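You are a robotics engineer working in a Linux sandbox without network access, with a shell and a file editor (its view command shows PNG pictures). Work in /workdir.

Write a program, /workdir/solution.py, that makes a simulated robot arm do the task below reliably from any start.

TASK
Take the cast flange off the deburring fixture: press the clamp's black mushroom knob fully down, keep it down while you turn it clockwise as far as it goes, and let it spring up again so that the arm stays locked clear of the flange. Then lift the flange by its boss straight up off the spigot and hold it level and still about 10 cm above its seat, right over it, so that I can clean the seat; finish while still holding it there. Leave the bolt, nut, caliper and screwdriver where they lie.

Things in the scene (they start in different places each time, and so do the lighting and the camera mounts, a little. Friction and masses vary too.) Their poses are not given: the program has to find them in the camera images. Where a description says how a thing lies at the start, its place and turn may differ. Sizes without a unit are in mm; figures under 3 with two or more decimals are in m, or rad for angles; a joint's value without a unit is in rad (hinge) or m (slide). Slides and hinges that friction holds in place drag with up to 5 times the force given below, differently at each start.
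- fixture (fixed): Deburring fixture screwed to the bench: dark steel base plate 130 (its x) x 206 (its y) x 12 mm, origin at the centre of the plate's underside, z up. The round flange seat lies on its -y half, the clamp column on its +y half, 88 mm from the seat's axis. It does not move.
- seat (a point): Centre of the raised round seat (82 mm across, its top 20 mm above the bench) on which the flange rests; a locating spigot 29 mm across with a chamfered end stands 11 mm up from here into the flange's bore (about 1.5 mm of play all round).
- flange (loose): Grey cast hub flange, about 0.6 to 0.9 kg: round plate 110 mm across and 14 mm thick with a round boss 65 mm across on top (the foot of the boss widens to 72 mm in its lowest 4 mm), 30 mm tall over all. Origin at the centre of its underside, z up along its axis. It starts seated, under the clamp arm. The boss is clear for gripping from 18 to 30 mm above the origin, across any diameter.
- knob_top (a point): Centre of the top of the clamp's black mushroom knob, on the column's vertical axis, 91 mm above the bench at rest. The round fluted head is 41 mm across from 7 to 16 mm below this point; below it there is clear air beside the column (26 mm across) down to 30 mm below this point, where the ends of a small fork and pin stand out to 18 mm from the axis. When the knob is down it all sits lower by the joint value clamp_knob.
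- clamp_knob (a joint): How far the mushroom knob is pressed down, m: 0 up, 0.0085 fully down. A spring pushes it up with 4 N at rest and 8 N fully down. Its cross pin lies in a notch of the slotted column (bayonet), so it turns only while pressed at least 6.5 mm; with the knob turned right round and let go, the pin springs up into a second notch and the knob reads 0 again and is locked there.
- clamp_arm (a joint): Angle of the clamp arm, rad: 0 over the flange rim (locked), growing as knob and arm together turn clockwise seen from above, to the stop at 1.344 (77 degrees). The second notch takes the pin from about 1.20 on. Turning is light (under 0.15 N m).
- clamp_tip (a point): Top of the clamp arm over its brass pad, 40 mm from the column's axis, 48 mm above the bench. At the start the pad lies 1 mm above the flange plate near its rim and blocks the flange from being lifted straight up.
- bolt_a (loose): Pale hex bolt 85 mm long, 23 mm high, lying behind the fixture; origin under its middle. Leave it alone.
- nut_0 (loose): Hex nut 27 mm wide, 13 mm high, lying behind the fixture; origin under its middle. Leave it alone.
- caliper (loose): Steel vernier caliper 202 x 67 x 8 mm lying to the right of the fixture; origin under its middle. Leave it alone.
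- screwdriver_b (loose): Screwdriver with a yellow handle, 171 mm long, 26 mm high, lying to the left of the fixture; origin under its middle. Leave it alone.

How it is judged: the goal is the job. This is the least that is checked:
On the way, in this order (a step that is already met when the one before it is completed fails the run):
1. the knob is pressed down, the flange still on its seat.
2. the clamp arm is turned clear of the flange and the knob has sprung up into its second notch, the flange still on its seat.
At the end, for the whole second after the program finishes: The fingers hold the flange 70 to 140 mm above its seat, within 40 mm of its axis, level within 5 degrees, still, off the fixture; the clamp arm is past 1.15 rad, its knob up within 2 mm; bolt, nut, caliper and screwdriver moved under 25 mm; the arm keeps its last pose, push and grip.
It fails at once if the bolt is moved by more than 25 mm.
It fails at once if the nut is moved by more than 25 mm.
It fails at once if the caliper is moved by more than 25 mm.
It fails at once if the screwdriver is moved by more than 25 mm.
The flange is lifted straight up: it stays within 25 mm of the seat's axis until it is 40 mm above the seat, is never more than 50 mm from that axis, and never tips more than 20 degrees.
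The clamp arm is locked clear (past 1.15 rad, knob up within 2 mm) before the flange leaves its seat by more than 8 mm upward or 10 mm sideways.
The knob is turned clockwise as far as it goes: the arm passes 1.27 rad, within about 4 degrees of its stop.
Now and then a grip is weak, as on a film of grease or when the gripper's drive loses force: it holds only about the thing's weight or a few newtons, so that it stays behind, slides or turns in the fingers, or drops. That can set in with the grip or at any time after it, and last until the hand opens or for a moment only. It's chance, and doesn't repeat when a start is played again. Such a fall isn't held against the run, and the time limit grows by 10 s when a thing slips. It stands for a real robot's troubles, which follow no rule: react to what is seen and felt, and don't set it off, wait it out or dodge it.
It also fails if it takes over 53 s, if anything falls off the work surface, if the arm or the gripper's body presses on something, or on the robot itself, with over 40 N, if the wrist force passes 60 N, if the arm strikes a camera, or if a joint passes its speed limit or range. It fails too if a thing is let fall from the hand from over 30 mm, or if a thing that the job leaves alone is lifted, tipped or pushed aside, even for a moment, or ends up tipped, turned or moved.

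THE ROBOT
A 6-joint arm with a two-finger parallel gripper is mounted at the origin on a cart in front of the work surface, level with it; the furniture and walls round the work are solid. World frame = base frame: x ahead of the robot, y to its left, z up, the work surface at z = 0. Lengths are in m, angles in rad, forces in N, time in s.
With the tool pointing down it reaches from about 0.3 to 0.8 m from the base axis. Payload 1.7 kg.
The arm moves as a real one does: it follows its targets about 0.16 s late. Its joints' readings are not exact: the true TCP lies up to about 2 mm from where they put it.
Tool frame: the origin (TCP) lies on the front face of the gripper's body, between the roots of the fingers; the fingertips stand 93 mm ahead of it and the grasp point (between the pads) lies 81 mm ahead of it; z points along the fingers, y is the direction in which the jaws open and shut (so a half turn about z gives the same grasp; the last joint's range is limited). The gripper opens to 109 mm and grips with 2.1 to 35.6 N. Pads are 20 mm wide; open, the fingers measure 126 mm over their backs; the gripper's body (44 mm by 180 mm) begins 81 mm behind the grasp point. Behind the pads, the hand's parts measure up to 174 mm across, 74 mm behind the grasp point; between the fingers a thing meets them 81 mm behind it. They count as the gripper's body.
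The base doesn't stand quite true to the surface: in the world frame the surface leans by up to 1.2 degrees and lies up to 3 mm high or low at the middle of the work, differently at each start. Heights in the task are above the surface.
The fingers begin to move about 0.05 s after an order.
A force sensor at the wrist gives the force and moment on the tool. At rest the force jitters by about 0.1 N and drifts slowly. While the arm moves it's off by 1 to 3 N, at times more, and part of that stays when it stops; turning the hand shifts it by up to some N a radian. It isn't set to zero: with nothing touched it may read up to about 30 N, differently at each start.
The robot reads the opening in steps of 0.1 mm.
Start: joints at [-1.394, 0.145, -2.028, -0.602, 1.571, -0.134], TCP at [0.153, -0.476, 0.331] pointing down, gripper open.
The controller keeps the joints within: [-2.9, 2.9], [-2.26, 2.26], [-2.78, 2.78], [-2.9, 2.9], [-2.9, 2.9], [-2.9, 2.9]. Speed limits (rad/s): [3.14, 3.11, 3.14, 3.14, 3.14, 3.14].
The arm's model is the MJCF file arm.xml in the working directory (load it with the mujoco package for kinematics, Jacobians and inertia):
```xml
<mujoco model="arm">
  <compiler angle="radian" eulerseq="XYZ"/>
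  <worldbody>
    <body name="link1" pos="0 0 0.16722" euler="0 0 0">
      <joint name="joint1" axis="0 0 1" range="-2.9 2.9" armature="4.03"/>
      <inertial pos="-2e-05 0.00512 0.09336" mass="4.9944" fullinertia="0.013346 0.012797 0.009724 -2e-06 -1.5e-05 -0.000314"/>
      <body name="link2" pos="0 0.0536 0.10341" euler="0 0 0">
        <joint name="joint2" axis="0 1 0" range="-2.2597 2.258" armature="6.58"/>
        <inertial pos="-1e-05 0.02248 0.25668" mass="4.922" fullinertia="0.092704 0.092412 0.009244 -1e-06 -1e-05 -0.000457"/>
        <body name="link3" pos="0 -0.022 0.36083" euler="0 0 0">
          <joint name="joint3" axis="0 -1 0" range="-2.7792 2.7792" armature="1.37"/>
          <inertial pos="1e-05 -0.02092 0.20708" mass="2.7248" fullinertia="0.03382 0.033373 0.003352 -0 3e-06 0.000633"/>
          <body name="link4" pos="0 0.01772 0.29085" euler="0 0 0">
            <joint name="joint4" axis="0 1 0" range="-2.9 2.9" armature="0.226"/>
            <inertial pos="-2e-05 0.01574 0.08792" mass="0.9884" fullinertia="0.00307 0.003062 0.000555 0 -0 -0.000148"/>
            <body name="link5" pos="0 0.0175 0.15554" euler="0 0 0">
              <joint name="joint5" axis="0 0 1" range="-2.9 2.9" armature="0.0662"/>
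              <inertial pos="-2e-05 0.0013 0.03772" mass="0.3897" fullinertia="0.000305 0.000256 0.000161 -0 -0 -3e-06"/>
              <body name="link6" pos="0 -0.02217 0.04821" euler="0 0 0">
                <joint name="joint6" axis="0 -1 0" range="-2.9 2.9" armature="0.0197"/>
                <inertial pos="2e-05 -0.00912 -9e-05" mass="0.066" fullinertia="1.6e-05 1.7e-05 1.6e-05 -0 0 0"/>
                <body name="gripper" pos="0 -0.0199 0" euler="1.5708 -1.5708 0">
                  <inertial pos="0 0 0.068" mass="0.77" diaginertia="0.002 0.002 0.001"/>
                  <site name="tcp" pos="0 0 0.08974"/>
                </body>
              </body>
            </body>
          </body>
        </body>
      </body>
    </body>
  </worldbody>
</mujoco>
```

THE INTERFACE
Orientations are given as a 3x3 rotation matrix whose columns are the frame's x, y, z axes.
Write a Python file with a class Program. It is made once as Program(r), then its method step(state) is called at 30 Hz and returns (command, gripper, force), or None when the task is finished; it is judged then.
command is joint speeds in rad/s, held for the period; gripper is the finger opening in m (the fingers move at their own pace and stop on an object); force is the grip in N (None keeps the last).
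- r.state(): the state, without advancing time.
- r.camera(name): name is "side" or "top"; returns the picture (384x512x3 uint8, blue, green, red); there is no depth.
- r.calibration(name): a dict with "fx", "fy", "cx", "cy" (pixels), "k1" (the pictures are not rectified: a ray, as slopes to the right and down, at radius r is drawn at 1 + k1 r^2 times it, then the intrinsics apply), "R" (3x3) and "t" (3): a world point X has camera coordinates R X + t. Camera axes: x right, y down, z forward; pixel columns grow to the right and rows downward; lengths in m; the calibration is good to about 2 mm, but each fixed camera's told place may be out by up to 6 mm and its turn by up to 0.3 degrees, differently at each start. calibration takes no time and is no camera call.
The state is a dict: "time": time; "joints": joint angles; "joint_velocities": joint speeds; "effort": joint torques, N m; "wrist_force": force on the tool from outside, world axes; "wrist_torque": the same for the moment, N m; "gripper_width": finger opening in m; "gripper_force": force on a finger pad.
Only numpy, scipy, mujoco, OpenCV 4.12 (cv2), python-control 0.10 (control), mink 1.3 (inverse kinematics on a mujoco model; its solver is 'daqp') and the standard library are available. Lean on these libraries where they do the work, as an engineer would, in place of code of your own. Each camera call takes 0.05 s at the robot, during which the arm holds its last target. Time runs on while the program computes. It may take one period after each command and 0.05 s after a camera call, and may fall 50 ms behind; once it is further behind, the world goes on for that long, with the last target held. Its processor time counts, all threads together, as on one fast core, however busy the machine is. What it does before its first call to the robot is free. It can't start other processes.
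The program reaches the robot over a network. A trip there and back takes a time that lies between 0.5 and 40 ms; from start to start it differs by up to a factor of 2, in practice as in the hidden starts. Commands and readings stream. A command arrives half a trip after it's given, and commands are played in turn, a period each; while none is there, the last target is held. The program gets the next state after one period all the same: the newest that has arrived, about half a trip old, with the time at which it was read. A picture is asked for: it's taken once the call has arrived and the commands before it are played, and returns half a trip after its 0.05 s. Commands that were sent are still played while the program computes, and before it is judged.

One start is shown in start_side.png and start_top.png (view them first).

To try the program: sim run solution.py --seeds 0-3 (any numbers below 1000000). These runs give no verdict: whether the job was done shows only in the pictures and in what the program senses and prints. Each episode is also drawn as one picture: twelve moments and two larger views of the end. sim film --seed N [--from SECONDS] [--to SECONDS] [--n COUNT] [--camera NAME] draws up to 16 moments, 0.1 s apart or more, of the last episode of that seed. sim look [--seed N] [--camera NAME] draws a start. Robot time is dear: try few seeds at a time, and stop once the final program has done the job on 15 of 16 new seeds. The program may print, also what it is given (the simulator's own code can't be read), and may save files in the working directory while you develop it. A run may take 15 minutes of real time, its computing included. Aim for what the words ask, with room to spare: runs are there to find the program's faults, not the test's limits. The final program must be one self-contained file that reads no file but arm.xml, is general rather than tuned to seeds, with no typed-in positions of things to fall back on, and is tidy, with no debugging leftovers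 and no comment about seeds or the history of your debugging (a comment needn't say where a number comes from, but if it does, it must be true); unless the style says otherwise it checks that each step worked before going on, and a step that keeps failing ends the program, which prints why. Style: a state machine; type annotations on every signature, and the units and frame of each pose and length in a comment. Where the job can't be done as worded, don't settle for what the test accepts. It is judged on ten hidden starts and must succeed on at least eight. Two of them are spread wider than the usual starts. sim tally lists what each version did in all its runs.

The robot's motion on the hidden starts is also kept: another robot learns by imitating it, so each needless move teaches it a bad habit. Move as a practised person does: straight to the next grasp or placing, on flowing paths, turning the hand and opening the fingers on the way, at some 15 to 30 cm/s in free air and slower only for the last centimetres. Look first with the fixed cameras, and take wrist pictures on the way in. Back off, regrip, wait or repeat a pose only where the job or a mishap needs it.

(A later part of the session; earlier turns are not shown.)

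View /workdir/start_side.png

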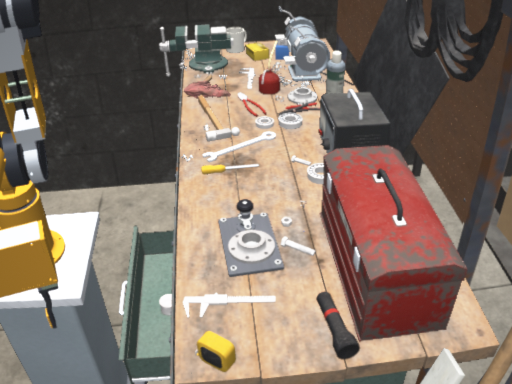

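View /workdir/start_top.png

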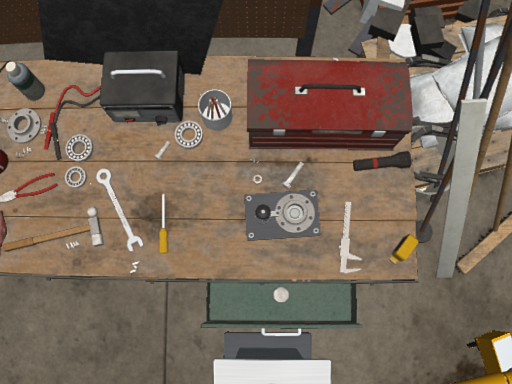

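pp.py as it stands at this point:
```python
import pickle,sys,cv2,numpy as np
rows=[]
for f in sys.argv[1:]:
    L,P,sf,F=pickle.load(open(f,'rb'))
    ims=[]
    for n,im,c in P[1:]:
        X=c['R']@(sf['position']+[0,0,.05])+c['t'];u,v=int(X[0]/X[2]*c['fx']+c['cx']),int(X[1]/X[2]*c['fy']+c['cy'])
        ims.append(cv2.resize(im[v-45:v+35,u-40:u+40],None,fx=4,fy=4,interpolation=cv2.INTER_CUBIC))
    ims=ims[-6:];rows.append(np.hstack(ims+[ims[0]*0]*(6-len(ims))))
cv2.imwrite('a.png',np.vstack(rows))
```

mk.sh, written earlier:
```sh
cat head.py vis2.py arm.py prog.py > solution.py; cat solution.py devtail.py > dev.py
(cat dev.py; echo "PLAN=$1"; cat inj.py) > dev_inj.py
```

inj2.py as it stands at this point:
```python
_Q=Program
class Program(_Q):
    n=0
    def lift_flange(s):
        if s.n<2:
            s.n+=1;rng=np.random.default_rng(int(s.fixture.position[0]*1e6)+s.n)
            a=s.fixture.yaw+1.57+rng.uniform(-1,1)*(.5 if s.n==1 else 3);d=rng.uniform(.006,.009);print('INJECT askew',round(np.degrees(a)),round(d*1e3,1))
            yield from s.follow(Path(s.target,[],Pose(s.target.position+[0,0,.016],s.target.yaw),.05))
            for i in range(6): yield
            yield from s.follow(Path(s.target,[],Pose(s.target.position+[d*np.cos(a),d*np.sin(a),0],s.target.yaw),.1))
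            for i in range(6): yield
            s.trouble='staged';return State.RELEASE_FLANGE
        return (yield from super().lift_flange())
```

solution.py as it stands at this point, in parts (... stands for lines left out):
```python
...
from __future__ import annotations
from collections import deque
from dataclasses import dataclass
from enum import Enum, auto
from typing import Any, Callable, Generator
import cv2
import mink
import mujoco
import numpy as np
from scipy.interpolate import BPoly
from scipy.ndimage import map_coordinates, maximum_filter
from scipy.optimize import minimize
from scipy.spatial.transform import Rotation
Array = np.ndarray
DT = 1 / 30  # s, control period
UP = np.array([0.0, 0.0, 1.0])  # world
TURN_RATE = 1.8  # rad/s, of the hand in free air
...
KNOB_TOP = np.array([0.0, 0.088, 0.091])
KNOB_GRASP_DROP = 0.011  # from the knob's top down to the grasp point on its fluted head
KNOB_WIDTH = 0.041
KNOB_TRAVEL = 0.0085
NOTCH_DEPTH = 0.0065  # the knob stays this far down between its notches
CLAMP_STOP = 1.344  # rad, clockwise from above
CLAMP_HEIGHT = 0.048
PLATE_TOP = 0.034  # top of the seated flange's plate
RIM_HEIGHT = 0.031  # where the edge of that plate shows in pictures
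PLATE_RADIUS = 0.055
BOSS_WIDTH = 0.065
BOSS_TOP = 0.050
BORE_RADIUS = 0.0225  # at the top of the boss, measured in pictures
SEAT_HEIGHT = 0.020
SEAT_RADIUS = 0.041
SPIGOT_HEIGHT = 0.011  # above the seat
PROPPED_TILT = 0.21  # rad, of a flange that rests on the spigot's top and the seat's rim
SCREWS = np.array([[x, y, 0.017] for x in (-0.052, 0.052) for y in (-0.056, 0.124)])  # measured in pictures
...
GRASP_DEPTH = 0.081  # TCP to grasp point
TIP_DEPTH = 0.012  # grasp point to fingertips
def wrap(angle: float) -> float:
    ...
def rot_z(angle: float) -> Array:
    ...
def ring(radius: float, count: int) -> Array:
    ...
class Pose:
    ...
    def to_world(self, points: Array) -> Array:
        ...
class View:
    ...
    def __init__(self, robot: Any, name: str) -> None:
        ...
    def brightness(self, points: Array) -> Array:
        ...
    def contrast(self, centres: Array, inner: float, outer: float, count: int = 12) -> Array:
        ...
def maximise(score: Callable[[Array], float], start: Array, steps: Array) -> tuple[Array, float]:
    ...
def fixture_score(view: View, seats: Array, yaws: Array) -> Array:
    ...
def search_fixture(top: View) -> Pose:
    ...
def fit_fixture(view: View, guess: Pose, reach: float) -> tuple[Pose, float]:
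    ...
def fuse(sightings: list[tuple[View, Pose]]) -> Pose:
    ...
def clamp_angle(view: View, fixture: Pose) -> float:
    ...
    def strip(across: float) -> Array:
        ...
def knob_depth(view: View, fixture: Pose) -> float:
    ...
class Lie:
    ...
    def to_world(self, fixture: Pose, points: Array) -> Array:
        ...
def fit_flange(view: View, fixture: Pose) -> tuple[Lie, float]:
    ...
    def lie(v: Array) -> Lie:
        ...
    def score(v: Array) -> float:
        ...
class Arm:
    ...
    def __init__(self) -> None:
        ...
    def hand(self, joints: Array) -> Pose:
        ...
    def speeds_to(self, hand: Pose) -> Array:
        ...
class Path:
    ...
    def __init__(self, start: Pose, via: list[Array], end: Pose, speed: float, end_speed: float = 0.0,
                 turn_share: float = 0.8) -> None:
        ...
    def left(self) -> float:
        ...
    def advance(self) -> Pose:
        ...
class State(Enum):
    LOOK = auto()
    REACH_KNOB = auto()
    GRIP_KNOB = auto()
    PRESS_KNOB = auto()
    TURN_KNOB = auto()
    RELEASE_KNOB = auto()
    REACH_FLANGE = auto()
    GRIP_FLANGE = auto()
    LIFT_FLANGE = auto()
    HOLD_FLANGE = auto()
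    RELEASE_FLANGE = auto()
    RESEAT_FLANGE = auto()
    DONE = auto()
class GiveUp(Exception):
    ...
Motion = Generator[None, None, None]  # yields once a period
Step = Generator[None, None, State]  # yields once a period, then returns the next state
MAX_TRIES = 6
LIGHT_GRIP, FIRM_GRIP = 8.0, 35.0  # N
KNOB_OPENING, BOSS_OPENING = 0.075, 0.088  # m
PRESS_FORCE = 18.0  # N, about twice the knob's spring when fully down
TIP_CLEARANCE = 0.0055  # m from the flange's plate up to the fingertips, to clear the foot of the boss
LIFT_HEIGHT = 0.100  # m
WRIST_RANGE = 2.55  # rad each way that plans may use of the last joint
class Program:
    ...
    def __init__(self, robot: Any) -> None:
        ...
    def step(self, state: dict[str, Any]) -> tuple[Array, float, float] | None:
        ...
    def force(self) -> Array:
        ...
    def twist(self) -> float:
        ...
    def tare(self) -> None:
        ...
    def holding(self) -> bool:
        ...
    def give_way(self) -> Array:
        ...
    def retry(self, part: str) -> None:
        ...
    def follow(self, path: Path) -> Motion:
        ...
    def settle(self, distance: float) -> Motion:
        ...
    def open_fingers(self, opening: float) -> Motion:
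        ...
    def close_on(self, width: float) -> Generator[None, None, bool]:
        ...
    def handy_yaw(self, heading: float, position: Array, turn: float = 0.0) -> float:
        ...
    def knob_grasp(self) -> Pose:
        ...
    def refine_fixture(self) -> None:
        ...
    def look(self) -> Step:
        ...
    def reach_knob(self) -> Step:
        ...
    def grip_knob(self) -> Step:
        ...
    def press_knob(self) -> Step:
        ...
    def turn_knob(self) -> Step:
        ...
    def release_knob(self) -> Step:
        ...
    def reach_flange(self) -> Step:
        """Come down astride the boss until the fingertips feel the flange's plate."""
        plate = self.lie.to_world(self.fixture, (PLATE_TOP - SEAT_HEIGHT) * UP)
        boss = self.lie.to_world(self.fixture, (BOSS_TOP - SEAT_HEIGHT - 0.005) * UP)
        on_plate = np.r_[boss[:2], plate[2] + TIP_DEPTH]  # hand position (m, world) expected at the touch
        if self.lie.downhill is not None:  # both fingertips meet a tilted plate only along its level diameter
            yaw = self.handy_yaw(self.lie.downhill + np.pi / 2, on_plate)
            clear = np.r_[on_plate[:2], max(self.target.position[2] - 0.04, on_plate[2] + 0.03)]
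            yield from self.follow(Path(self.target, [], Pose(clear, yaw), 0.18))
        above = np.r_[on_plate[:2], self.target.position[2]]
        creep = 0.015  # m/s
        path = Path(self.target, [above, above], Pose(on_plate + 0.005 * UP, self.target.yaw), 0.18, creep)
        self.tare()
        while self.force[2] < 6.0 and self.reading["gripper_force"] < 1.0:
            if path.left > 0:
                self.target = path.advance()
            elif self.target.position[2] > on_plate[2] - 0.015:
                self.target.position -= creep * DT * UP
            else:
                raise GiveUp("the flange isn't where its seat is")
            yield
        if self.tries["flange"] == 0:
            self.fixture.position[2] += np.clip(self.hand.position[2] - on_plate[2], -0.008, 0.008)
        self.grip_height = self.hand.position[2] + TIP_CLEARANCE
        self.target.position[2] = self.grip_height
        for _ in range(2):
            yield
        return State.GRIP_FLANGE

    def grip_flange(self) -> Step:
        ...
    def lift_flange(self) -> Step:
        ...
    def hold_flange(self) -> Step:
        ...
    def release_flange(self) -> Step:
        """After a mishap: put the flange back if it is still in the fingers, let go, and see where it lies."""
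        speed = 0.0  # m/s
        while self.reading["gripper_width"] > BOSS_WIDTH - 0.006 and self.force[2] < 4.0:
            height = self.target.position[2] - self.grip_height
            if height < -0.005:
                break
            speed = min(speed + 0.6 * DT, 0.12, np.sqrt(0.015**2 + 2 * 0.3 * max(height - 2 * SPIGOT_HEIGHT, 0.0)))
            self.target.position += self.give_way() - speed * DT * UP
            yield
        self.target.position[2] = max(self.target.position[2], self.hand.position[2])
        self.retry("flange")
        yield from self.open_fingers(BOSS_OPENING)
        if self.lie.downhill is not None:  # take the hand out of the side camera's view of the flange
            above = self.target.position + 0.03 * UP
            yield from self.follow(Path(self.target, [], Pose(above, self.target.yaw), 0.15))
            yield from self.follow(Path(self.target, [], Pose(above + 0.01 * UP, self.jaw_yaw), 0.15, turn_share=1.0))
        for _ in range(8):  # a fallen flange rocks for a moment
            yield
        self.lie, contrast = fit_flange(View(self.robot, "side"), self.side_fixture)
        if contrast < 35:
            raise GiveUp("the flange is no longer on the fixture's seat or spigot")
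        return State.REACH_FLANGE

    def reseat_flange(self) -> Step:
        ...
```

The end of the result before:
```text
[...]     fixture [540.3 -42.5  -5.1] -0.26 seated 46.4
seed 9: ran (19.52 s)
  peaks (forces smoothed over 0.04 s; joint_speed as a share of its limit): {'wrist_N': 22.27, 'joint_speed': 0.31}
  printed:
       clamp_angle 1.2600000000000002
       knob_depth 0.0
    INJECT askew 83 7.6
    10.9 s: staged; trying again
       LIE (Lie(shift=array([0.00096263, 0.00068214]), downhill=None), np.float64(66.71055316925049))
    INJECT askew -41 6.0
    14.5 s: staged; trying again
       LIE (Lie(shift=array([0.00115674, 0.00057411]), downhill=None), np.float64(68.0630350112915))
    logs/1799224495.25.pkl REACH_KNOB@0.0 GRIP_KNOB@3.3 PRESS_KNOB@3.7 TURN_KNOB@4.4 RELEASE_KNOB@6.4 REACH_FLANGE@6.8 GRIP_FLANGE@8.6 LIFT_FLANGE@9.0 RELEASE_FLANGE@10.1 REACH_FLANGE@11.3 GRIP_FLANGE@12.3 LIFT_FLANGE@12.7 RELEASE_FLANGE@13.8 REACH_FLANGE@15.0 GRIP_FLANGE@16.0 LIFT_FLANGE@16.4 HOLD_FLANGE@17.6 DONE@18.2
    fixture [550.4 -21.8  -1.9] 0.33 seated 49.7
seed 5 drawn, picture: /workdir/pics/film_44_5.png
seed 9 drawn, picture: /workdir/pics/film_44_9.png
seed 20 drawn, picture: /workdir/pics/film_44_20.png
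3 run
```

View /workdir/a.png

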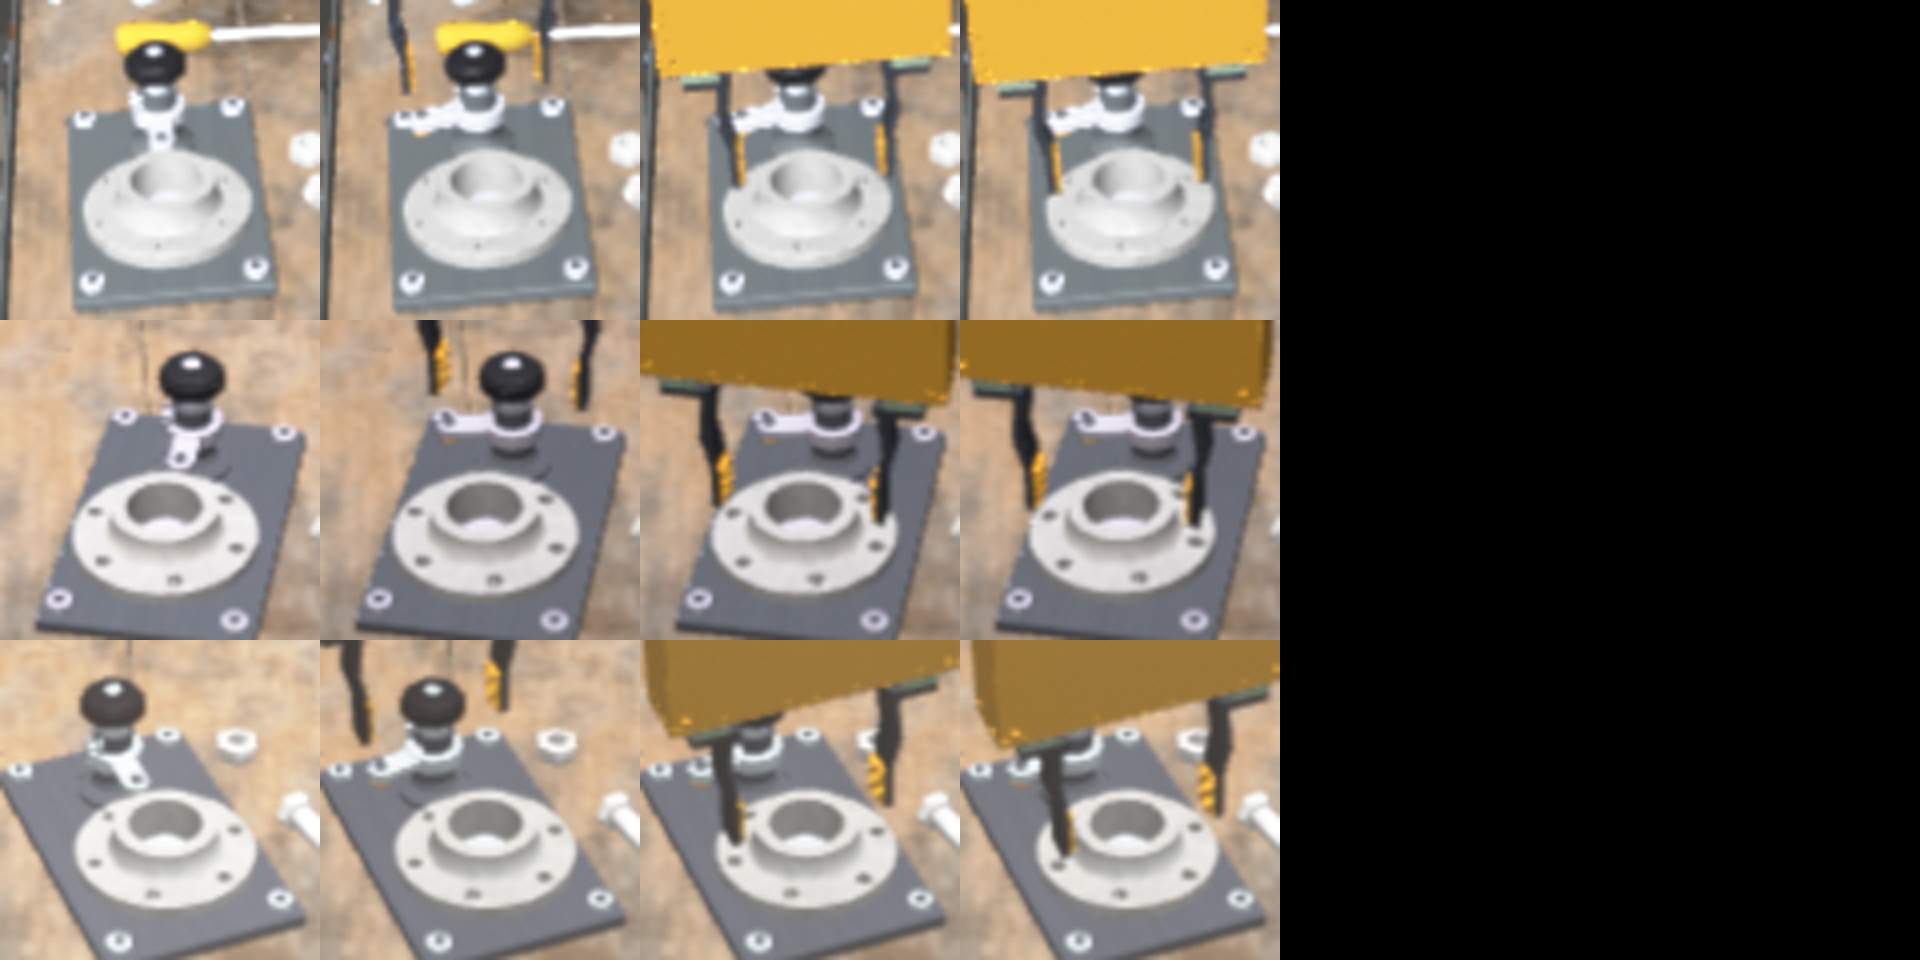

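```bash
cd /workdir; sed -i 's/contrast < 35/contrast < 30/' prog.py; sed -i 's/d=rng.uniform(.006,.009)/d=rng.uniform(.011,.013)/; s/(.5 if s.n==1 else 3)/(.9 if s.n==1 else 3)/' inj2.py; sh mk.sh "[]"; sim run dev_inj2.py --seeds 4,5,9 | tee o.txt;  python pp.py $(grep -o 'logs/[0-9.]*pkl' o.txt)
```

View /workdir/a.png

```text
seed 4: ran (29.0 s)
  peaks (forces smoothed over 0.04 s; joint_speed as a share of its limit): {'wrist_N': 23.42, 'joint_speed': 0.56}
  printed:
       clamp_angle 1.3200000000000003
       knob_depth 0.0
    INJECT askew 36 11.2
    11.2 s: staged; trying again
       LIE (Lie(shift=array([0.00750516, 0.00575212]), downhill=np.float64(0.29349619917503644)), np.float64(55.826354026794434))
    17.1 s: the flange lay askew on the spigot; trying again
       LIE (Lie(shift=array([0.00209805, 0.00032328]), downhill=None), np.float64(72.20777034759521))
    INJECT askew 204 11.1
    23.9 s: staged; trying again
       LIE (Lie(shift=array([0.00104895, 0.00361   ]), downhill=None), np.float64(69.34595108032227))
    logs/1799224542.35.pkl REACH_KNOB@0.0 GRIP_KNOB@3.6 PRESS_KNOB@4.0 TURN_KNOB@4.8 RELEASE_KNOB@6.8 REACH_FLANGE@7.2 GRIP_FLANGE@8.8 LIFT_FLANGE@9.2 RELEASE_FLANGE@10.4 REACH_FLANGE@11.7 GRIP_FLANGE@15.3 RESEAT_FLANGE@15.7 RELEASE_FLANGE@16.6 REACH_FLANGE@20.1 GRIP_FLANGE@21.5 LIFT_FLANGE@21.9 RELEASE_FLANGE@23.1 REACH_FLANGE@24.4 GRIP_FLANGE@25.5 LIFT_FLANGE@25.8 HOLD_FLANGE@27.1 DONE@27.7
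    fixture [557.3  31.2   1. ] -0.51 seated 52.4
seed 5: ran (30.23 s, 0.05 s of it while the program computed)
  peaks (forces smoothed over 0.04 s; joint_speed as a share of its limit): {'wrist_N': 21.64, 'joint_speed': 0.43}
  printed:
       clamp_angle 1.3400000000000003
       knob_depth -0.0005
    INJECT askew 102 11.2
    11.4 s: staged; trying again
       LIE (Lie(shift=array([-0.00289608,  0.00410986]), downhill=np.float64(1.663139951868719)), np.float64(48.031301498413086))
    15.0 s: the flange lay askew on the spigot; trying again
       LIE (Lie(shift=array([0.00026282, 0.00047462]), downhill=None), np.float64(77.59707927703857))
    INJECT askew 104 12.8
    20.2 s: staged; trying again
       LIE (Lie(shift=array([-0.00346177,  0.00784928]), downhill=np.float64(1.6412388915718896)), np.float64(46.83066368103027))
    24.0 s: the flange lay askew on the spigot; trying again
       LIE (Lie(shift=array([-0.00084996,  0.00100671]), downhill=None), np.float64(77.27067947387695))
    logs/1799224539.96.pkl REACH_KNOB@0.0 GRIP_KNOB@3.4 PRESS_KNOB@3.8 TURN_KNOB@4.5 RELEASE_KNOB@6.5 REACH_FLANGE@6.9 GRIP_FLANGE@9.0 LIFT_FLANGE@9.3 RELEASE_FLANGE@10.5 REACH_FLANGE@11.9 GRIP_FLANGE@13.6 RESEAT_FLANGE@13.9 RELEASE_FLANGE@14.5 REACH_FLANGE@16.4 GRIP_FLANGE@17.7 LIFT_FLANGE@18.1 RELEASE_FLANGE@19.3 REACH_FLANGE@20.6 GRIP_FLANGE@22.3 RESEAT_FLANGE@22.6 RELEASE_FLANGE@23.4 REACH_FLANGE@25.3 GRIP_FLANGE@26.7 LIFT_FLANGE@27.0 HOLD_FLANGE@28.3 DONE@28.9
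    fixture [540.3 -42.5  -5.1] -0.26 seated 46.6
seed 9: ran (25.19 s)
  peaks (forces smoothed over 0.04 s; joint_speed as a share of its limit): {'wrist_N': 22.27, 'joint_speed': 0.51}
  printed:
       clamp_angle 1.2600000000000002
       knob_depth 0.0
    INJECT askew 63 12.1
    10.9 s: staged; trying again
       LIE (Lie(shift=array([0.00540945, 0.00953254]), downhill=np.float64(1.230750923189806)), np.float64(42.38884449005127))
    15.2 s: the flange lay askew on the spigot; trying again
       LIE (Lie(shift=array([-0.00035403,  0.00235074]), downhill=None), np.float64(71.77355289459229))
    INJECT askew -41 11.0
    19.7 s: staged; trying again
       LIE (Lie(shift=array([0.00267449, 0.00184295]), downhill=None), np.float64(66.84179306030273))
    logs/1799224544.60.pkl REACH_KNOB@0.0 GRIP_KNOB@3.3 PRESS_KNOB@3.7 TURN_KNOB@4.4 RELEASE_KNOB@6.4 REACH_FLANGE@6.8 GRIP_FLANGE@8.6 LIFT_FLANGE@9.0 RELEASE_FLANGE@10.2 REACH_FLANGE@11.4 GRIP_FLANGE@13.3 RESEAT_FLANGE@13.6 RELEASE_FLANGE@14.6 REACH_FLANGE@16.8 GRIP_FLANGE@18.1 LIFT_FLANGE@18.5 RELEASE_FLANGE@19.7 REACH_FLANGE@20.5 GRIP_FLANGE@21.7 LIFT_FLANGE@22.0 HOLD_FLANGE@23.3 DONE@23.9
    fixture [550.4 -21.8  -1.9] 0.33 seated 49.7
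seed 4 drawn, picture: /workdir/pics/film_47_4.png
seed 5 drawn, picture: /workdir/pics/film_47_5.png
seed 9 drawn, picture: /workdir/pics/film_47_9.png
3 run
```

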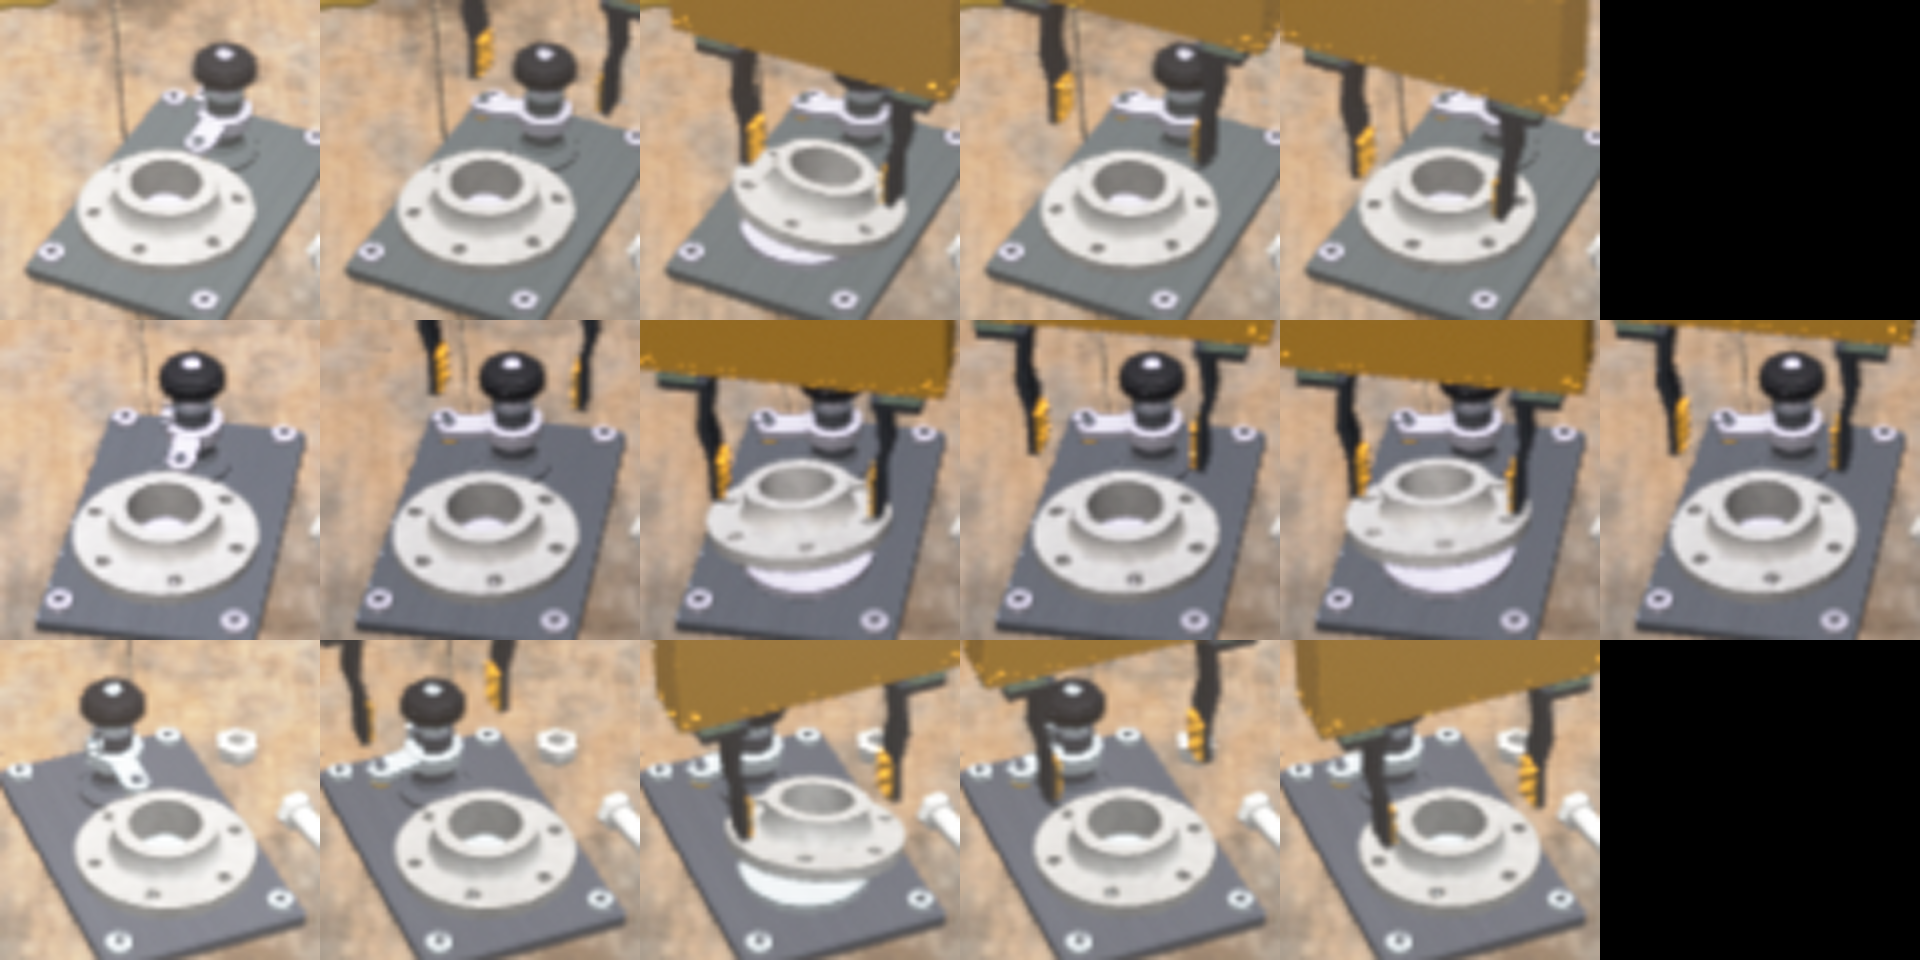

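```bash
cd /workdir; sed -i 's/on_plate\[2\] - 0.015:/on_plate[2] - 0.022:/; s/while self.force\[2\] < 6.0 and/while self.force[2] < 8.0 and/' prog.py; sh mk.sh "[]"; sed -n '1,62p' solution.py; echo ......; sed -n '/^class Arm/,$p' solution.py; awk 'length>120{print FILENAME":"FNR}' solution.py
```

```text
"""Unlock the fixture's bayonet clamp, then lift the flange and hold it over its seat.

Units are m, rad, s, N and N m. Frames:
  world    the robot's base frame, z up.
  fixture  origin on the bench under the seat's axis, y towards the clamp column, z up.
  hand     origin at the grasp point, pointing down; its yaw is the world heading of the jaws' axis.
"""
from __future__ import annotations

from collections import deque
from dataclasses import dataclass
from enum import Enum, auto
from typing import Any, Callable, Generator

import cv2
import mink
import mujoco
import numpy as np
from scipy.interpolate import BPoly
from scipy.ndimage import map_coordinates, maximum_filter
from scipy.optimize import minimize
from scipy.spatial.transform import Rotation

Array = np.ndarray

DT = 1 / 30  # s, control period
UP = np.array([0.0, 0.0, 1.0])  # world
TURN_RATE = 1.8  # rad/s, of the hand in free air

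# The fixture: lengths in m, fixture frame.
KNOB_TOP = np.array([0.0, 0.088, 0.091])
KNOB_GRASP_DROP = 0.011  # from the knob's top down to the grasp point on its fluted head
KNOB_WIDTH = 0.041
KNOB_TRAVEL = 0.0085
NOTCH_DEPTH = 0.0065  # the knob stays this far down between its notches
CLAMP_STOP = 1.344  # rad, clockwise from above
CLAMP_HEIGHT = 0.048
PLATE_TOP = 0.034  # top of the seated flange's plate
RIM_HEIGHT = 0.031  # where the edge of that plate shows in pictures
PLATE_RADIUS = 0.055
BOSS_WIDTH = 0.065
BOSS_TOP = 0.050
BORE_RADIUS = 0.0225  # at the top of the boss, measured in pictures
SEAT_HEIGHT = 0.020
SEAT_RADIUS = 0.041
SPIGOT_HEIGHT = 0.011  # above the seat
PROPPED_TILT = 0.21  # rad, of a flange that rests on the spigot's top and the seat's rim
SCREWS = np.array([[x, y, 0.017] for x in (-0.052, 0.052) for y in (-0.056, 0.124)])  # measured in pictures

# The hand: lengths in m, along the fingers.
GRASP_DEPTH = 0.081  # TCP to grasp point
TIP_DEPTH = 0.012  # grasp point to fingertips


def wrap(angle: float) -> float:
    """The same angle (rad) between -pi and pi."""
    return (angle + np.pi) % (2 * np.pi) - np.pi


def rot_z(angle: float) -> Array:
    """Rotation matrix about z by `angle` (rad)."""
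    c, s = np.cos(angle), np.sin(angle)
......
class Arm:
    """Kinematics of the hand, and the joint speeds that take its target to a wanted pose."""

    def __init__(self) -> None:
        model = mujoco.MjModel.from_xml_path("arm.xml")
        self.target = mink.Configuration(model)
        self.actual = mink.Configuration(model)
        self.task = mink.FrameTask("tcp", "site", position_cost=1.0, orientation_cost=0.3)
        self.limits = [mink.ConfigurationLimit(model),
                       mink.VelocityLimit(model, {model.joint(i).name: 2.2 for i in range(model.njnt)})]

    def hand(self, joints: Array) -> Pose:
        """The hand's pose at these joint angles (rad)."""
        self.actual.update(joints)
        tcp = self.actual.get_transform_frame_to_world("tcp", "site")
        axes = tcp.rotation().as_matrix()
        return Pose(tcp.translation() + GRASP_DEPTH * axes[:, 2], float(np.arctan2(axes[1, 1], axes[0, 1])))

    def speeds_to(self, hand: Pose) -> Array:
        """Joint speeds (rad/s) that bring the controller's target to `hand` in one period."""
        axes = rot_z(hand.yaw) @ np.array([[0.0, 1.0, 0.0], [1.0, 0.0, 0.0], [0.0, 0.0, -1.0]])
        self.task.set_target(mink.SE3.from_rotation_and_translation(
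            mink.SO3.from_matrix(axes), hand.position + GRASP_DEPTH * UP))
        speeds = mink.solve_ik(self.target, [self.task], DT, "daqp", damping=1e-8, limits=self.limits)
        self.target.integrate_inplace(speeds, DT)
        return speeds


class Path:
    """A Bezier curve for the hand, run with smooth acceleration and braking."""

    def __init__(self, start: Pose, via: list[Array], end: Pose, speed: float, end_speed: float = 0.0,
                 turn_share: float = 0.8) -> None:
        """`via`: control points (m, world); speeds in m/s; the hand has turned after `turn_share` of the way."""
        controls = np.array([start.position, *via, end.position])
        self.points = BPoly(controls[:, None, :], [0, 1])(np.linspace(0, 1, 200))
        self.lengths = np.r_[0, np.cumsum(np.linalg.norm(np.diff(self.points, axis=0), axis=1))]
        self.yaws, self.turn_share = (start.yaw, end.yaw), turn_share
        turn_time = 1.5 * abs(end.yaw - start.yaw) / TURN_RATE  # s
        self.top_speed = min(speed, max(self.lengths[-1] * turn_share / max(turn_time, DT), 0.002))
        self.end_speed = end_speed
        self.covered = self.speed = 0.0  # m, m/s

    @property
    def left(self) -> float:
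        """Length still to go (m)."""
        return self.lengths[-1] - self.covered

    def advance(self) -> Pose:
        """The hand's pose one period on."""
        speeding_up, braking = 0.6, 0.35  # m/s^2
        self.speed = min(self.speed + speeding_up * DT, self.top_speed,
                         np.sqrt(self.end_speed**2 + 2 * braking * self.left + (braking * DT) ** 2) - braking * DT + 0.001)
        self.covered = min(self.covered + self.speed * DT, self.lengths[-1])
        share = min(self.covered / max(self.lengths[-1] * self.turn_share, 1e-9), 1.0)
        position = np.array([np.interp(self.covered, self.lengths, axis) for axis in self.points.T])
        return Pose(position, self.yaws[0] + (self.yaws[1] - self.yaws[0]) * share**2 * (3 - 2 * share))


class State(Enum):
    LOOK = auto()
    REACH_KNOB = auto()
    GRIP_KNOB = auto()
    PRESS_KNOB = auto()
    TURN_KNOB = auto()
    RELEASE_KNOB = auto()
    REACH_FLANGE = auto()
    GRIP_FLANGE = auto()
    LIFT_FLANGE = auto()
    HOLD_FLANGE = auto()
    RELEASE_FLANGE = auto()
    RESEAT_FLANGE = auto()
    DONE = auto()


class GiveUp(Exception):
    """A step keeps failing; the message says why."""


Motion = Generator[None, None, None]  # yields once a period
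Step = Generator[None, None, State]  # yields once a period, then returns the next state

MAX_TRIES = 6
LIGHT_GRIP, FIRM_GRIP = 8.0, 35.0  # N
KNOB_OPENING, BOSS_OPENING = 0.075, 0.088  # m
PRESS_FORCE = 18.0  # N, about twice the knob's spring when fully down
TIP_CLEARANCE = 0.0055  # m from the flange's plate up to the fingertips, to clear the foot of the boss
LIFT_HEIGHT = 0.100  # m
WRIST_RANGE = 2.55  # rad each way that plans may use of the last joint


class Program:
    """The state machine. A state's method sets the hand's target each period and returns the next state."""

    def __init__(self, robot: Any) -> None:
        self.robot = robot
        self.arm = Arm()
        self.steps: dict[State, Callable[[], Step]] = {
            State.LOOK: self.look,
            State.REACH_KNOB: self.reach_knob,
            State.GRIP_KNOB: self.grip_knob,
            State.PRESS_KNOB: self.press_knob,
            State.TURN_KNOB: self.turn_knob,
            State.RELEASE_KNOB: self.release_knob,
            State.REACH_FLANGE: self.reach_flange,
            State.GRIP_FLANGE: self.grip_flange,
            State.LIFT_FLANGE: self.lift_flange,
            State.HOLD_FLANGE: self.hold_flange,
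            State.RELEASE_FLANGE: self.release_flange,
            State.RESEAT_FLANGE: self.reseat_flange,
        }
        self.state = State.LOOK
        self.running = self.look()

        self.reading = robot.state()
        self.arm.target.update(self.reading["joints"])
        self.hand = self.arm.hand(self.reading["joints"])  # where the hand is
        self.target = self.arm.hand(self.reading["joints"])  # where it is told to be
        self.opening = self.reading["gripper_width"]  # m
        self.grip = LIGHT_GRIP  # N
        self.wrench = np.zeros(6)  # raw wrist force (N) and moment (N m), world
        self.free_wrenches: deque[Array] = deque(maxlen=4)  # the latest of these with the pads untouched
        self.bias = np.zeros(6)  # the one that counts as zero

        self.fixture = Pose(np.zeros(3), 0.0)  # best estimate, filled in by LOOK and refined by touch
        self.side_fixture = Pose(np.zeros(3), 0.0)  # as the side camera sees it, that camera's errors included
        self.jaw_yaw = 0.0  # rad, world: hand yaw with the jaws along the fixture's x axis
        self.clamp = 0.0  # rad, clamp angle when the knob was gripped
        self.knob_depth = 0.0  # m, how far down it stood then
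        self.knob_grips: list[Pose] = []  # hand poses with the knob between the pads
        self.stop_felt = False
        self.lie = Lie(np.zeros(2), None)
        self.grip_height = 0.0  # m, world z of the hand as it takes the flange
        self.held_width = 0.0  # m, finger opening as the grip took hold
        self.trouble = ""  # why the last attempt was broken off
        self.tries = {"knob": 0, "flange": 0}

    def step(self, state: dict[str, Any]) -> tuple[Array, float, float] | None:
        """One period: joint speeds (rad/s), finger opening (m) and grip (N), or None at the end."""
        self.reading = state
        self.hand = self.arm.hand(state["joints"])
        self.hand.yaw = self.target.yaw + wrap(self.hand.yaw - self.target.yaw)
        self.wrench = np.r_[state["wrist_force"], state["wrist_torque"]]
        if state["gripper_force"] < 0.1:
            self.free_wrenches.append(self.wrench)
        while self.state is not State.DONE:
            try:
                next(self.running)
                return self.arm.speeds_to(self.target), self.opening, self.grip
            except StopIteration as finished:
                self.state = finished.value
                if self.state is not State.DONE:
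                    self.running = self.steps[self.state]()
            except GiveUp as reason:
                print(f"Giving up in {self.state.name}: {reason}")
                self.state = State.DONE
        return None

    # Senses and small motions.

    @property
    def force(self) -> Array:
        """Contact force on the hand (N, world)."""
        return (self.wrench - self.bias)[:3]

    @property
    def twist(self) -> float:
        """Contact moment on the hand about world z (N m); positive resists a clockwise turn."""
        return float(self.wrench[5] - self.bias[5])

    def tare(self) -> None:
        """Take the latest wrist readings without contact as zero."""
        self.bias = np.mean(self.free_wrenches, axis=0)

    def holding(self) -> bool:
        """Whether the grip keeps its force and the fingers stand as they did when it took hold."""
        return (self.reading["gripper_force"] > 0.75 * FIRM_GRIP
                and abs(self.reading["gripper_width"] - self.held_width) < 0.002)

    def give_way(self) -> Array:
        """Level shift of the target (m, world) for this period that eases a sideways load."""
        sideways = self.force * [1, 1, 0]
        size = np.linalg.norm(sideways)
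        speed = np.clip(0.0006 * (size - 2.0), 0.0, 0.015)  # m/s; the first 2 N may be the sensor's error
        return sideways / max(size, 1e-6) * speed * DT

    def retry(self, part: str) -> None:
        """Count a failed attempt on this part."""
        self.tries[part] += 1
        if self.tries[part] >= MAX_TRIES:
            raise GiveUp(f"{MAX_TRIES} attempts on the {part} failed; in the last, {self.trouble}")
        print(f"{self.reading['time']:.1f} s: {self.trouble}; trying again")

    def follow(self, path: Path) -> Motion:
        """Run the target along a path through free air."""
        while path.left > 0:
            self.target = path.advance()
            yield

    def settle(self, distance: float) -> Motion:
        """Let the hand catch up to within `distance` (m) of its target."""
        for _ in range(15):
            if np.linalg.norm(self.hand.position - self.target.position) < distance:
                return
            yield

    def open_fingers(self, opening: float) -> Motion:
        """Open the fingers to nearly `opening` (m)."""
        self.opening, self.grip = opening, LIGHT_GRIP
        for _ in range(30):
            if self.reading["gripper_width"] > opening - 0.012:
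                return
            yield
        raise GiveUp("the fingers don't open")

    def close_on(self, width: float) -> Generator[None, None, bool]:
        """Close lightly on a thing `width` (m) across that can't move far, centre on it, then grip firmly."""
        self.opening, self.grip = 0.0, LIGHT_GRIP
        for _ in range(90):
            yield
            gap = self.reading["gripper_width"] - width
            if self.reading["gripper_force"] < 0.1 and gap > 0.012:
                self.tare()
                continue
            jaws = rot_z(self.hand.yaw)[:, 0]
            load = self.force @ jaws
            self.target.position += self.give_way()
            if gap < 0.001 and abs(load) < 10.0:
                break
            if gap > 0.0 and abs(load) > 4.0:  # one pad touches first: the hand is half the gap off centre
                self.target.position += jaws * np.sign(load) * min(gap, 0.006) * 2.0 * DT
        else:
            return False
        self.grip = FIRM_GRIP
        for _ in range(10):
            self.held_width = self.reading["gripper_width"]
            self.target.position += self.give_way()
            yield
            if self.holding() and abs(self.reading["gripper_width"] - self.held_width) < 0.0003:
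                return self.held_width > width - 0.006
        return False

    def handy_yaw(self, heading: float, position: Array, turn: float = 0.0) -> float:
        """Hand yaw (rad) that sets the jaws along `heading` (rad, world) at `position` (m, world).

        Of the like grasps it is the one that turns the last joint least and leaves it `turn` (rad) clockwise.
        """
        swing = np.arctan2(position[1], position[0]) - np.arctan2(self.hand.position[1], self.hand.position[0])
        neutral = self.hand.yaw + swing  # yaw there if the last joint stays as it is
        changes = wrap(2 * (heading - neutral)) / 2 + np.array([0.0, -np.pi, np.pi])
        joint = self.reading["joints"][5] - changes
        return neutral + min(changes[(joint > -WRIST_RANGE) & (joint + turn < WRIST_RANGE)], key=abs)

    def knob_grasp(self) -> Pose:
        """Hand pose on the knob from which the rest of the turn ends with the jaws set for the flange."""
        position = self.fixture.to_world(KNOB_TOP) - (KNOB_GRASP_DROP + self.knob_depth) * UP
        return Pose(position, self.jaw_yaw + CLAMP_STOP - self.clamp)

    def refine_fixture(self) -> None:
        """Shift the fixture so that the knob lies midway between the pads in each grip on it."""
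        jaws = np.array([rot_z(grip.yaw)[:2, 0] for grip in self.knob_grips])
        offsets = np.array([grip.position - self.fixture.to_world(KNOB_TOP) for grip in self.knob_grips])[:, :2]
        self.fixture.position[:2] += np.linalg.solve(jaws.T @ jaws + 0.05 * np.eye(2), jaws.T @ np.sum(jaws * offsets, 1))

    # The states.

    def look(self) -> Step:
        """Find the fixture in both cameras."""
        for _ in range(MAX_TRIES):
            top, side = View(self.robot, "top"), View(self.robot, "side")
            top_fixture, top_contrast = fit_fixture(top, search_fixture(top), 0.003)
            self.side_fixture, side_contrast = fit_fixture(side, top_fixture, 0.030)
            if min(top_contrast, side_contrast) > 15 and abs(wrap(top_fixture.yaw - self.side_fixture.yaw)) < 0.1:
                break
            yield
        else:
            raise GiveUp("the cameras don't show the fixture")
        self.fixture = fuse([(top, top_fixture), (side, self.side_fixture)])
        knob = self.fixture.to_world(KNOB_TOP)
        self.jaw_yaw = self.handy_yaw(self.fixture.yaw + CLAMP_STOP, knob, CLAMP_STOP) - CLAMP_STOP
        return State.REACH_KNOB

    def reach_knob(self) -> Step:
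        """Swing over the knob and come straight down round it."""
        grasp = self.knob_grasp()
        self.opening = KNOB_OPENING
        distance = np.linalg.norm((grasp.position - self.target.position)[:2])
        rise = min(distance, 0.12) * UP
        yield from self.follow(Path(self.target, [grasp.position + rise] * 2, grasp, 0.30))
        yield from self.settle(0.012)
        return State.GRIP_KNOB

    def grip_knob(self) -> Step:
        """Take the knob by its head."""
        if not (yield from self.close_on(KNOB_WIDTH)):
            self.trouble = "the fingers got no firm grip on the knob"
            return State.RELEASE_KNOB
        self.knob_grips.append(self.hand)
        return State.PRESS_KNOB

    def press_knob(self) -> Step:
        """Push the knob down until it bottoms out."""
        start = self.hand.position[2]
        travel = KNOB_TRAVEL - self.knob_depth
        while self.force[2] < PRESS_FORCE - 4.0:
            if start - self.hand.position[2] > travel + 0.004 or not self.holding():
                self.trouble = "the fingers slid down the knob"
                return State.RELEASE_KNOB
            if start - self.target.position[2] > travel + 0.012:
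                self.trouble = "the hand didn't follow the push"
                return State.RELEASE_KNOB
            speed = 0.022 if start - self.target.position[2] < travel else 0.006  # m/s
            self.target.position += self.give_way() - speed * DT * UP
            yield
        return State.TURN_KNOB

    def turn_knob(self) -> Step:
        """Turn the knob clockwise, keeping it pressed, until the stop is felt."""
        start, stop_yaw = self.hand, self.hand.yaw - (CLAMP_STOP - self.clamp)
        doubt = 0.06 if self.tries["knob"] == 0 else 0.3  # rad; after a slip the angle is known only from a picture
        rate = 0.0  # rad/s
        # The moment's zero wanders as the hand turns, so the stop shows only as a jump above the latest drag.
        drags = deque([self.twist + 0.25], maxlen=7)  # N m
        while True:
            to_go, jump = self.hand.yaw - stop_yaw, self.twist - np.median(drags)
            if abs(start.position[2] - self.hand.position[2]) > 0.002 or not self.holding():
                self.trouble = "the knob slipped while it was held down"
                return State.RELEASE_KNOB
            if to_go < doubt and jump > 0.27:
                self.stop_felt, self.target.yaw = True, self.hand.yaw
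                self.knob_grips.append(self.hand)
                self.trouble = "the clamp didn't lock at its stop"
                return State.RELEASE_KNOB
            if to_go < -0.3 or self.target.yaw < self.hand.yaw - 0.5 or jump > 0.7:
                self.trouble = "the knob didn't follow the hand round to its stop"
                return State.RELEASE_KNOB
            if start.yaw - self.hand.yaw > 0.03:
                drags.append(self.twist)
            rate = min(rate + 3.0 * DT, 1.0, np.sqrt(0.15**2 + 2 * 2.0 * max(self.target.yaw - stop_yaw - 0.02, 0.0)))
            push = np.clip(0.0005 * (PRESS_FORCE - self.force[2]), -0.008, 0.008)  # m/s
            self.target.yaw -= rate * DT
            self.target.position += self.give_way() - push * DT * UP
            yield

    def release_knob(self) -> Step:
        """Let the knob spring up, and see whether the clamp is locked clear."""
        height = self.knob_grasp().position[2] + self.knob_depth
        rest = Pose(np.r_[self.hand.position[:2], height], self.target.yaw)
        path = Path(self.target, [], rest, 0.05)
        for _ in range(2):  # take the load off before the fingers open
            self.target = path.advance()
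            yield
        self.opening, self.grip = BOSS_OPENING, LIGHT_GRIP
        yield from self.follow(path)
        yield from self.open_fingers(BOSS_OPENING)
        if self.knob_grips:
            self.refine_fixture()
        side = View(self.robot, "side")
        angle, depth = clamp_angle(side, self.side_fixture), knob_depth(side, self.side_fixture)
        # The knob rises only in a notch, so a rough angle tells which. Early in the turn a finger may hide it.
        between_notches = depth > NOTCH_DEPTH / 2 if angle > 0.9 else angle > 0.1
        if self.stop_felt and angle > 0.9 and not between_notches:
            return State.REACH_FLANGE
        self.retry("knob")
        self.clamp, self.stop_felt = float(np.clip(angle, 0.0, CLAMP_STOP)), False
        self.knob_depth = NOTCH_DEPTH if between_notches else 0.0
        return State.REACH_KNOB

    def reach_flange(self) -> Step:
        """Come down astride the boss until the fingertips feel the flange's plate."""
        plate = self.lie.to_world(self.fixture, (PLATE_TOP - SEAT_HEIGHT) * UP)
        boss = self.lie.to_world(self.fixture, (BOSS_TOP - SEAT_HEIGHT - 0.005) * UP)
        on_plate = np.r_[boss[:2], plate[2] + TIP_DEPTH]  # hand position (m, world) expected at the touch
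        if self.lie.downhill is not None:  # both fingertips meet a tilted plate only along its level diameter
            yaw = self.handy_yaw(self.lie.downhill + np.pi / 2, on_plate)
            clear = np.r_[on_plate[:2], max(self.target.position[2] - 0.04, on_plate[2] + 0.03)]
            yield from self.follow(Path(self.target, [], Pose(clear, yaw), 0.18))
        above = np.r_[on_plate[:2], self.target.position[2]]
        creep = 0.015  # m/s
        path = Path(self.target, [above, above], Pose(on_plate + 0.005 * UP, self.target.yaw), 0.18, creep)
        self.tare()
        while self.force[2] < 8.0 and self.reading["gripper_force"] < 1.0:
            if path.left > 0:
                self.target = path.advance()
            elif self.target.position[2] > on_plate[2] - 0.022:
                self.target.position -= creep * DT * UP
            else:
                raise GiveUp("the flange isn't where its seat is")
            yield
        if self.tries["flange"] == 0:
            self.fixture.position[2] += np.clip(self.hand.position[2] - on_plate[2], -0.008, 0.008)
        self.grip_height = self.hand.position[2] + TIP_CLEARANCE
        self.target.position[2] = self.grip_height
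        for _ in range(2):
            yield
        return State.GRIP_FLANGE

    def grip_flange(self) -> Step:
        """Take the flange by its boss."""
        if not (yield from self.close_on(BOSS_WIDTH)):
            self.trouble = "the fingers got no firm grip on the boss"
            return State.RELEASE_FLANGE
        return State.LIFT_FLANGE if self.lie.downhill is None else State.RESEAT_FLANGE

    def lift_flange(self) -> Step:
        """Draw the flange gently off the spigot, then lift it straight up."""
        speed = 0.0  # m/s
        while (left := self.grip_height + LIFT_HEIGHT - self.target.position[2]) > 1e-5:
            if not self.holding():
                self.trouble = "the flange slipped while it was lifted"
                return State.RELEASE_FLANGE
            if self.force[2] < -30.0:
                self.trouble = "the flange caught on the fixture"
                return State.RELEASE_FLANGE
            on_spigot = self.hand.position[2] - self.grip_height < SPIGOT_HEIGHT
            speed = min(speed + 0.4 * DT, 0.05 if on_spigot else 0.16, np.sqrt(2 * 0.3 * left), left / DT)
            self.target.position += speed * DT * UP + on_spigot * self.give_way()
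            yield
        return State.HOLD_FLANGE

    def hold_flange(self) -> Step:
        """Come to rest and make sure that the flange hangs in the fingers."""
        loads = []  # N
        for _ in range(18):
            loads.append(-self.force[2])
            if not self.holding():
                self.trouble = "the flange slipped while it was held"
                return State.RELEASE_FLANGE
            yield
        if np.median(loads) < 2.0:
            self.trouble = "the flange's weight isn't felt"
            return State.RELEASE_FLANGE
        return State.DONE

    def release_flange(self) -> Step:
        """After a mishap: put the flange back if it is still in the fingers, let go, and see where it lies."""
        speed = 0.0  # m/s
        while self.reading["gripper_width"] > BOSS_WIDTH - 0.006 and self.force[2] < 4.0:
            height = self.target.position[2] - self.grip_height
            if height < -0.005:
                break
            speed = min(speed + 0.6 * DT, 0.12, np.sqrt(0.015**2 + 2 * 0.3 * max(height - 2 * SPIGOT_HEIGHT, 0.0)))
            self.target.position += self.give_way() - speed * DT * UP
            yield
        self.target.position[2] = max(self.target.position[2], self.hand.position[2])
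        self.retry("flange")
        yield from self.open_fingers(BOSS_OPENING)
        if self.lie.downhill is not None:  # take the hand out of the side camera's view of the flange
            above = self.target.position + 0.03 * UP
            yield from self.follow(Path(self.target, [], Pose(above, self.target.yaw), 0.15))
            yield from self.follow(Path(self.target, [], Pose(above + 0.01 * UP, self.jaw_yaw), 0.15, turn_share=1.0))
        for _ in range(8):  # a fallen flange rocks for a moment
            yield
        self.lie, contrast = fit_flange(View(self.robot, "side"), self.side_fixture)
        if contrast < 30:
            raise GiveUp("the flange is no longer on the fixture's seat or spigot")
        return State.REACH_FLANGE

    def reseat_flange(self) -> Step:
        """Draw a flange that fell askew towards the seat's axis until its bore meets the spigot."""
        start, jaws = self.hand.position, rot_z(self.hand.yaw)[:, 0]
        way = np.r_[-self.lie.shift, 0.0]  # m, world; seen, but along the jaws the grip tells it better
        way += jaws * ((self.fixture.position - start - way) @ jaws)
        length = np.linalg.norm(way)
        ahead, across = rot_z(np.arctan2(way[1], way[0])).T[:2]
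        for _ in range(75):
            drawn = (self.hand.position - start) @ ahead  # m
            if self.force @ ahead < -10.0 or drawn > length + 0.001 or not self.holding():
                break
            self.target.position += across * (self.give_way() @ across) + 0.015 * DT * ahead
            self.target.position[2] = self.grip_height + 0.001 + PROPPED_TILT * np.clip(drawn, 0.0, 0.02)
            yield
        self.target.position[:2] = self.hand.position[:2]
        self.trouble = "the flange lay askew on the spigot"
        return State.RELEASE_FLANGE
solution.py:278
solution.py:488
```

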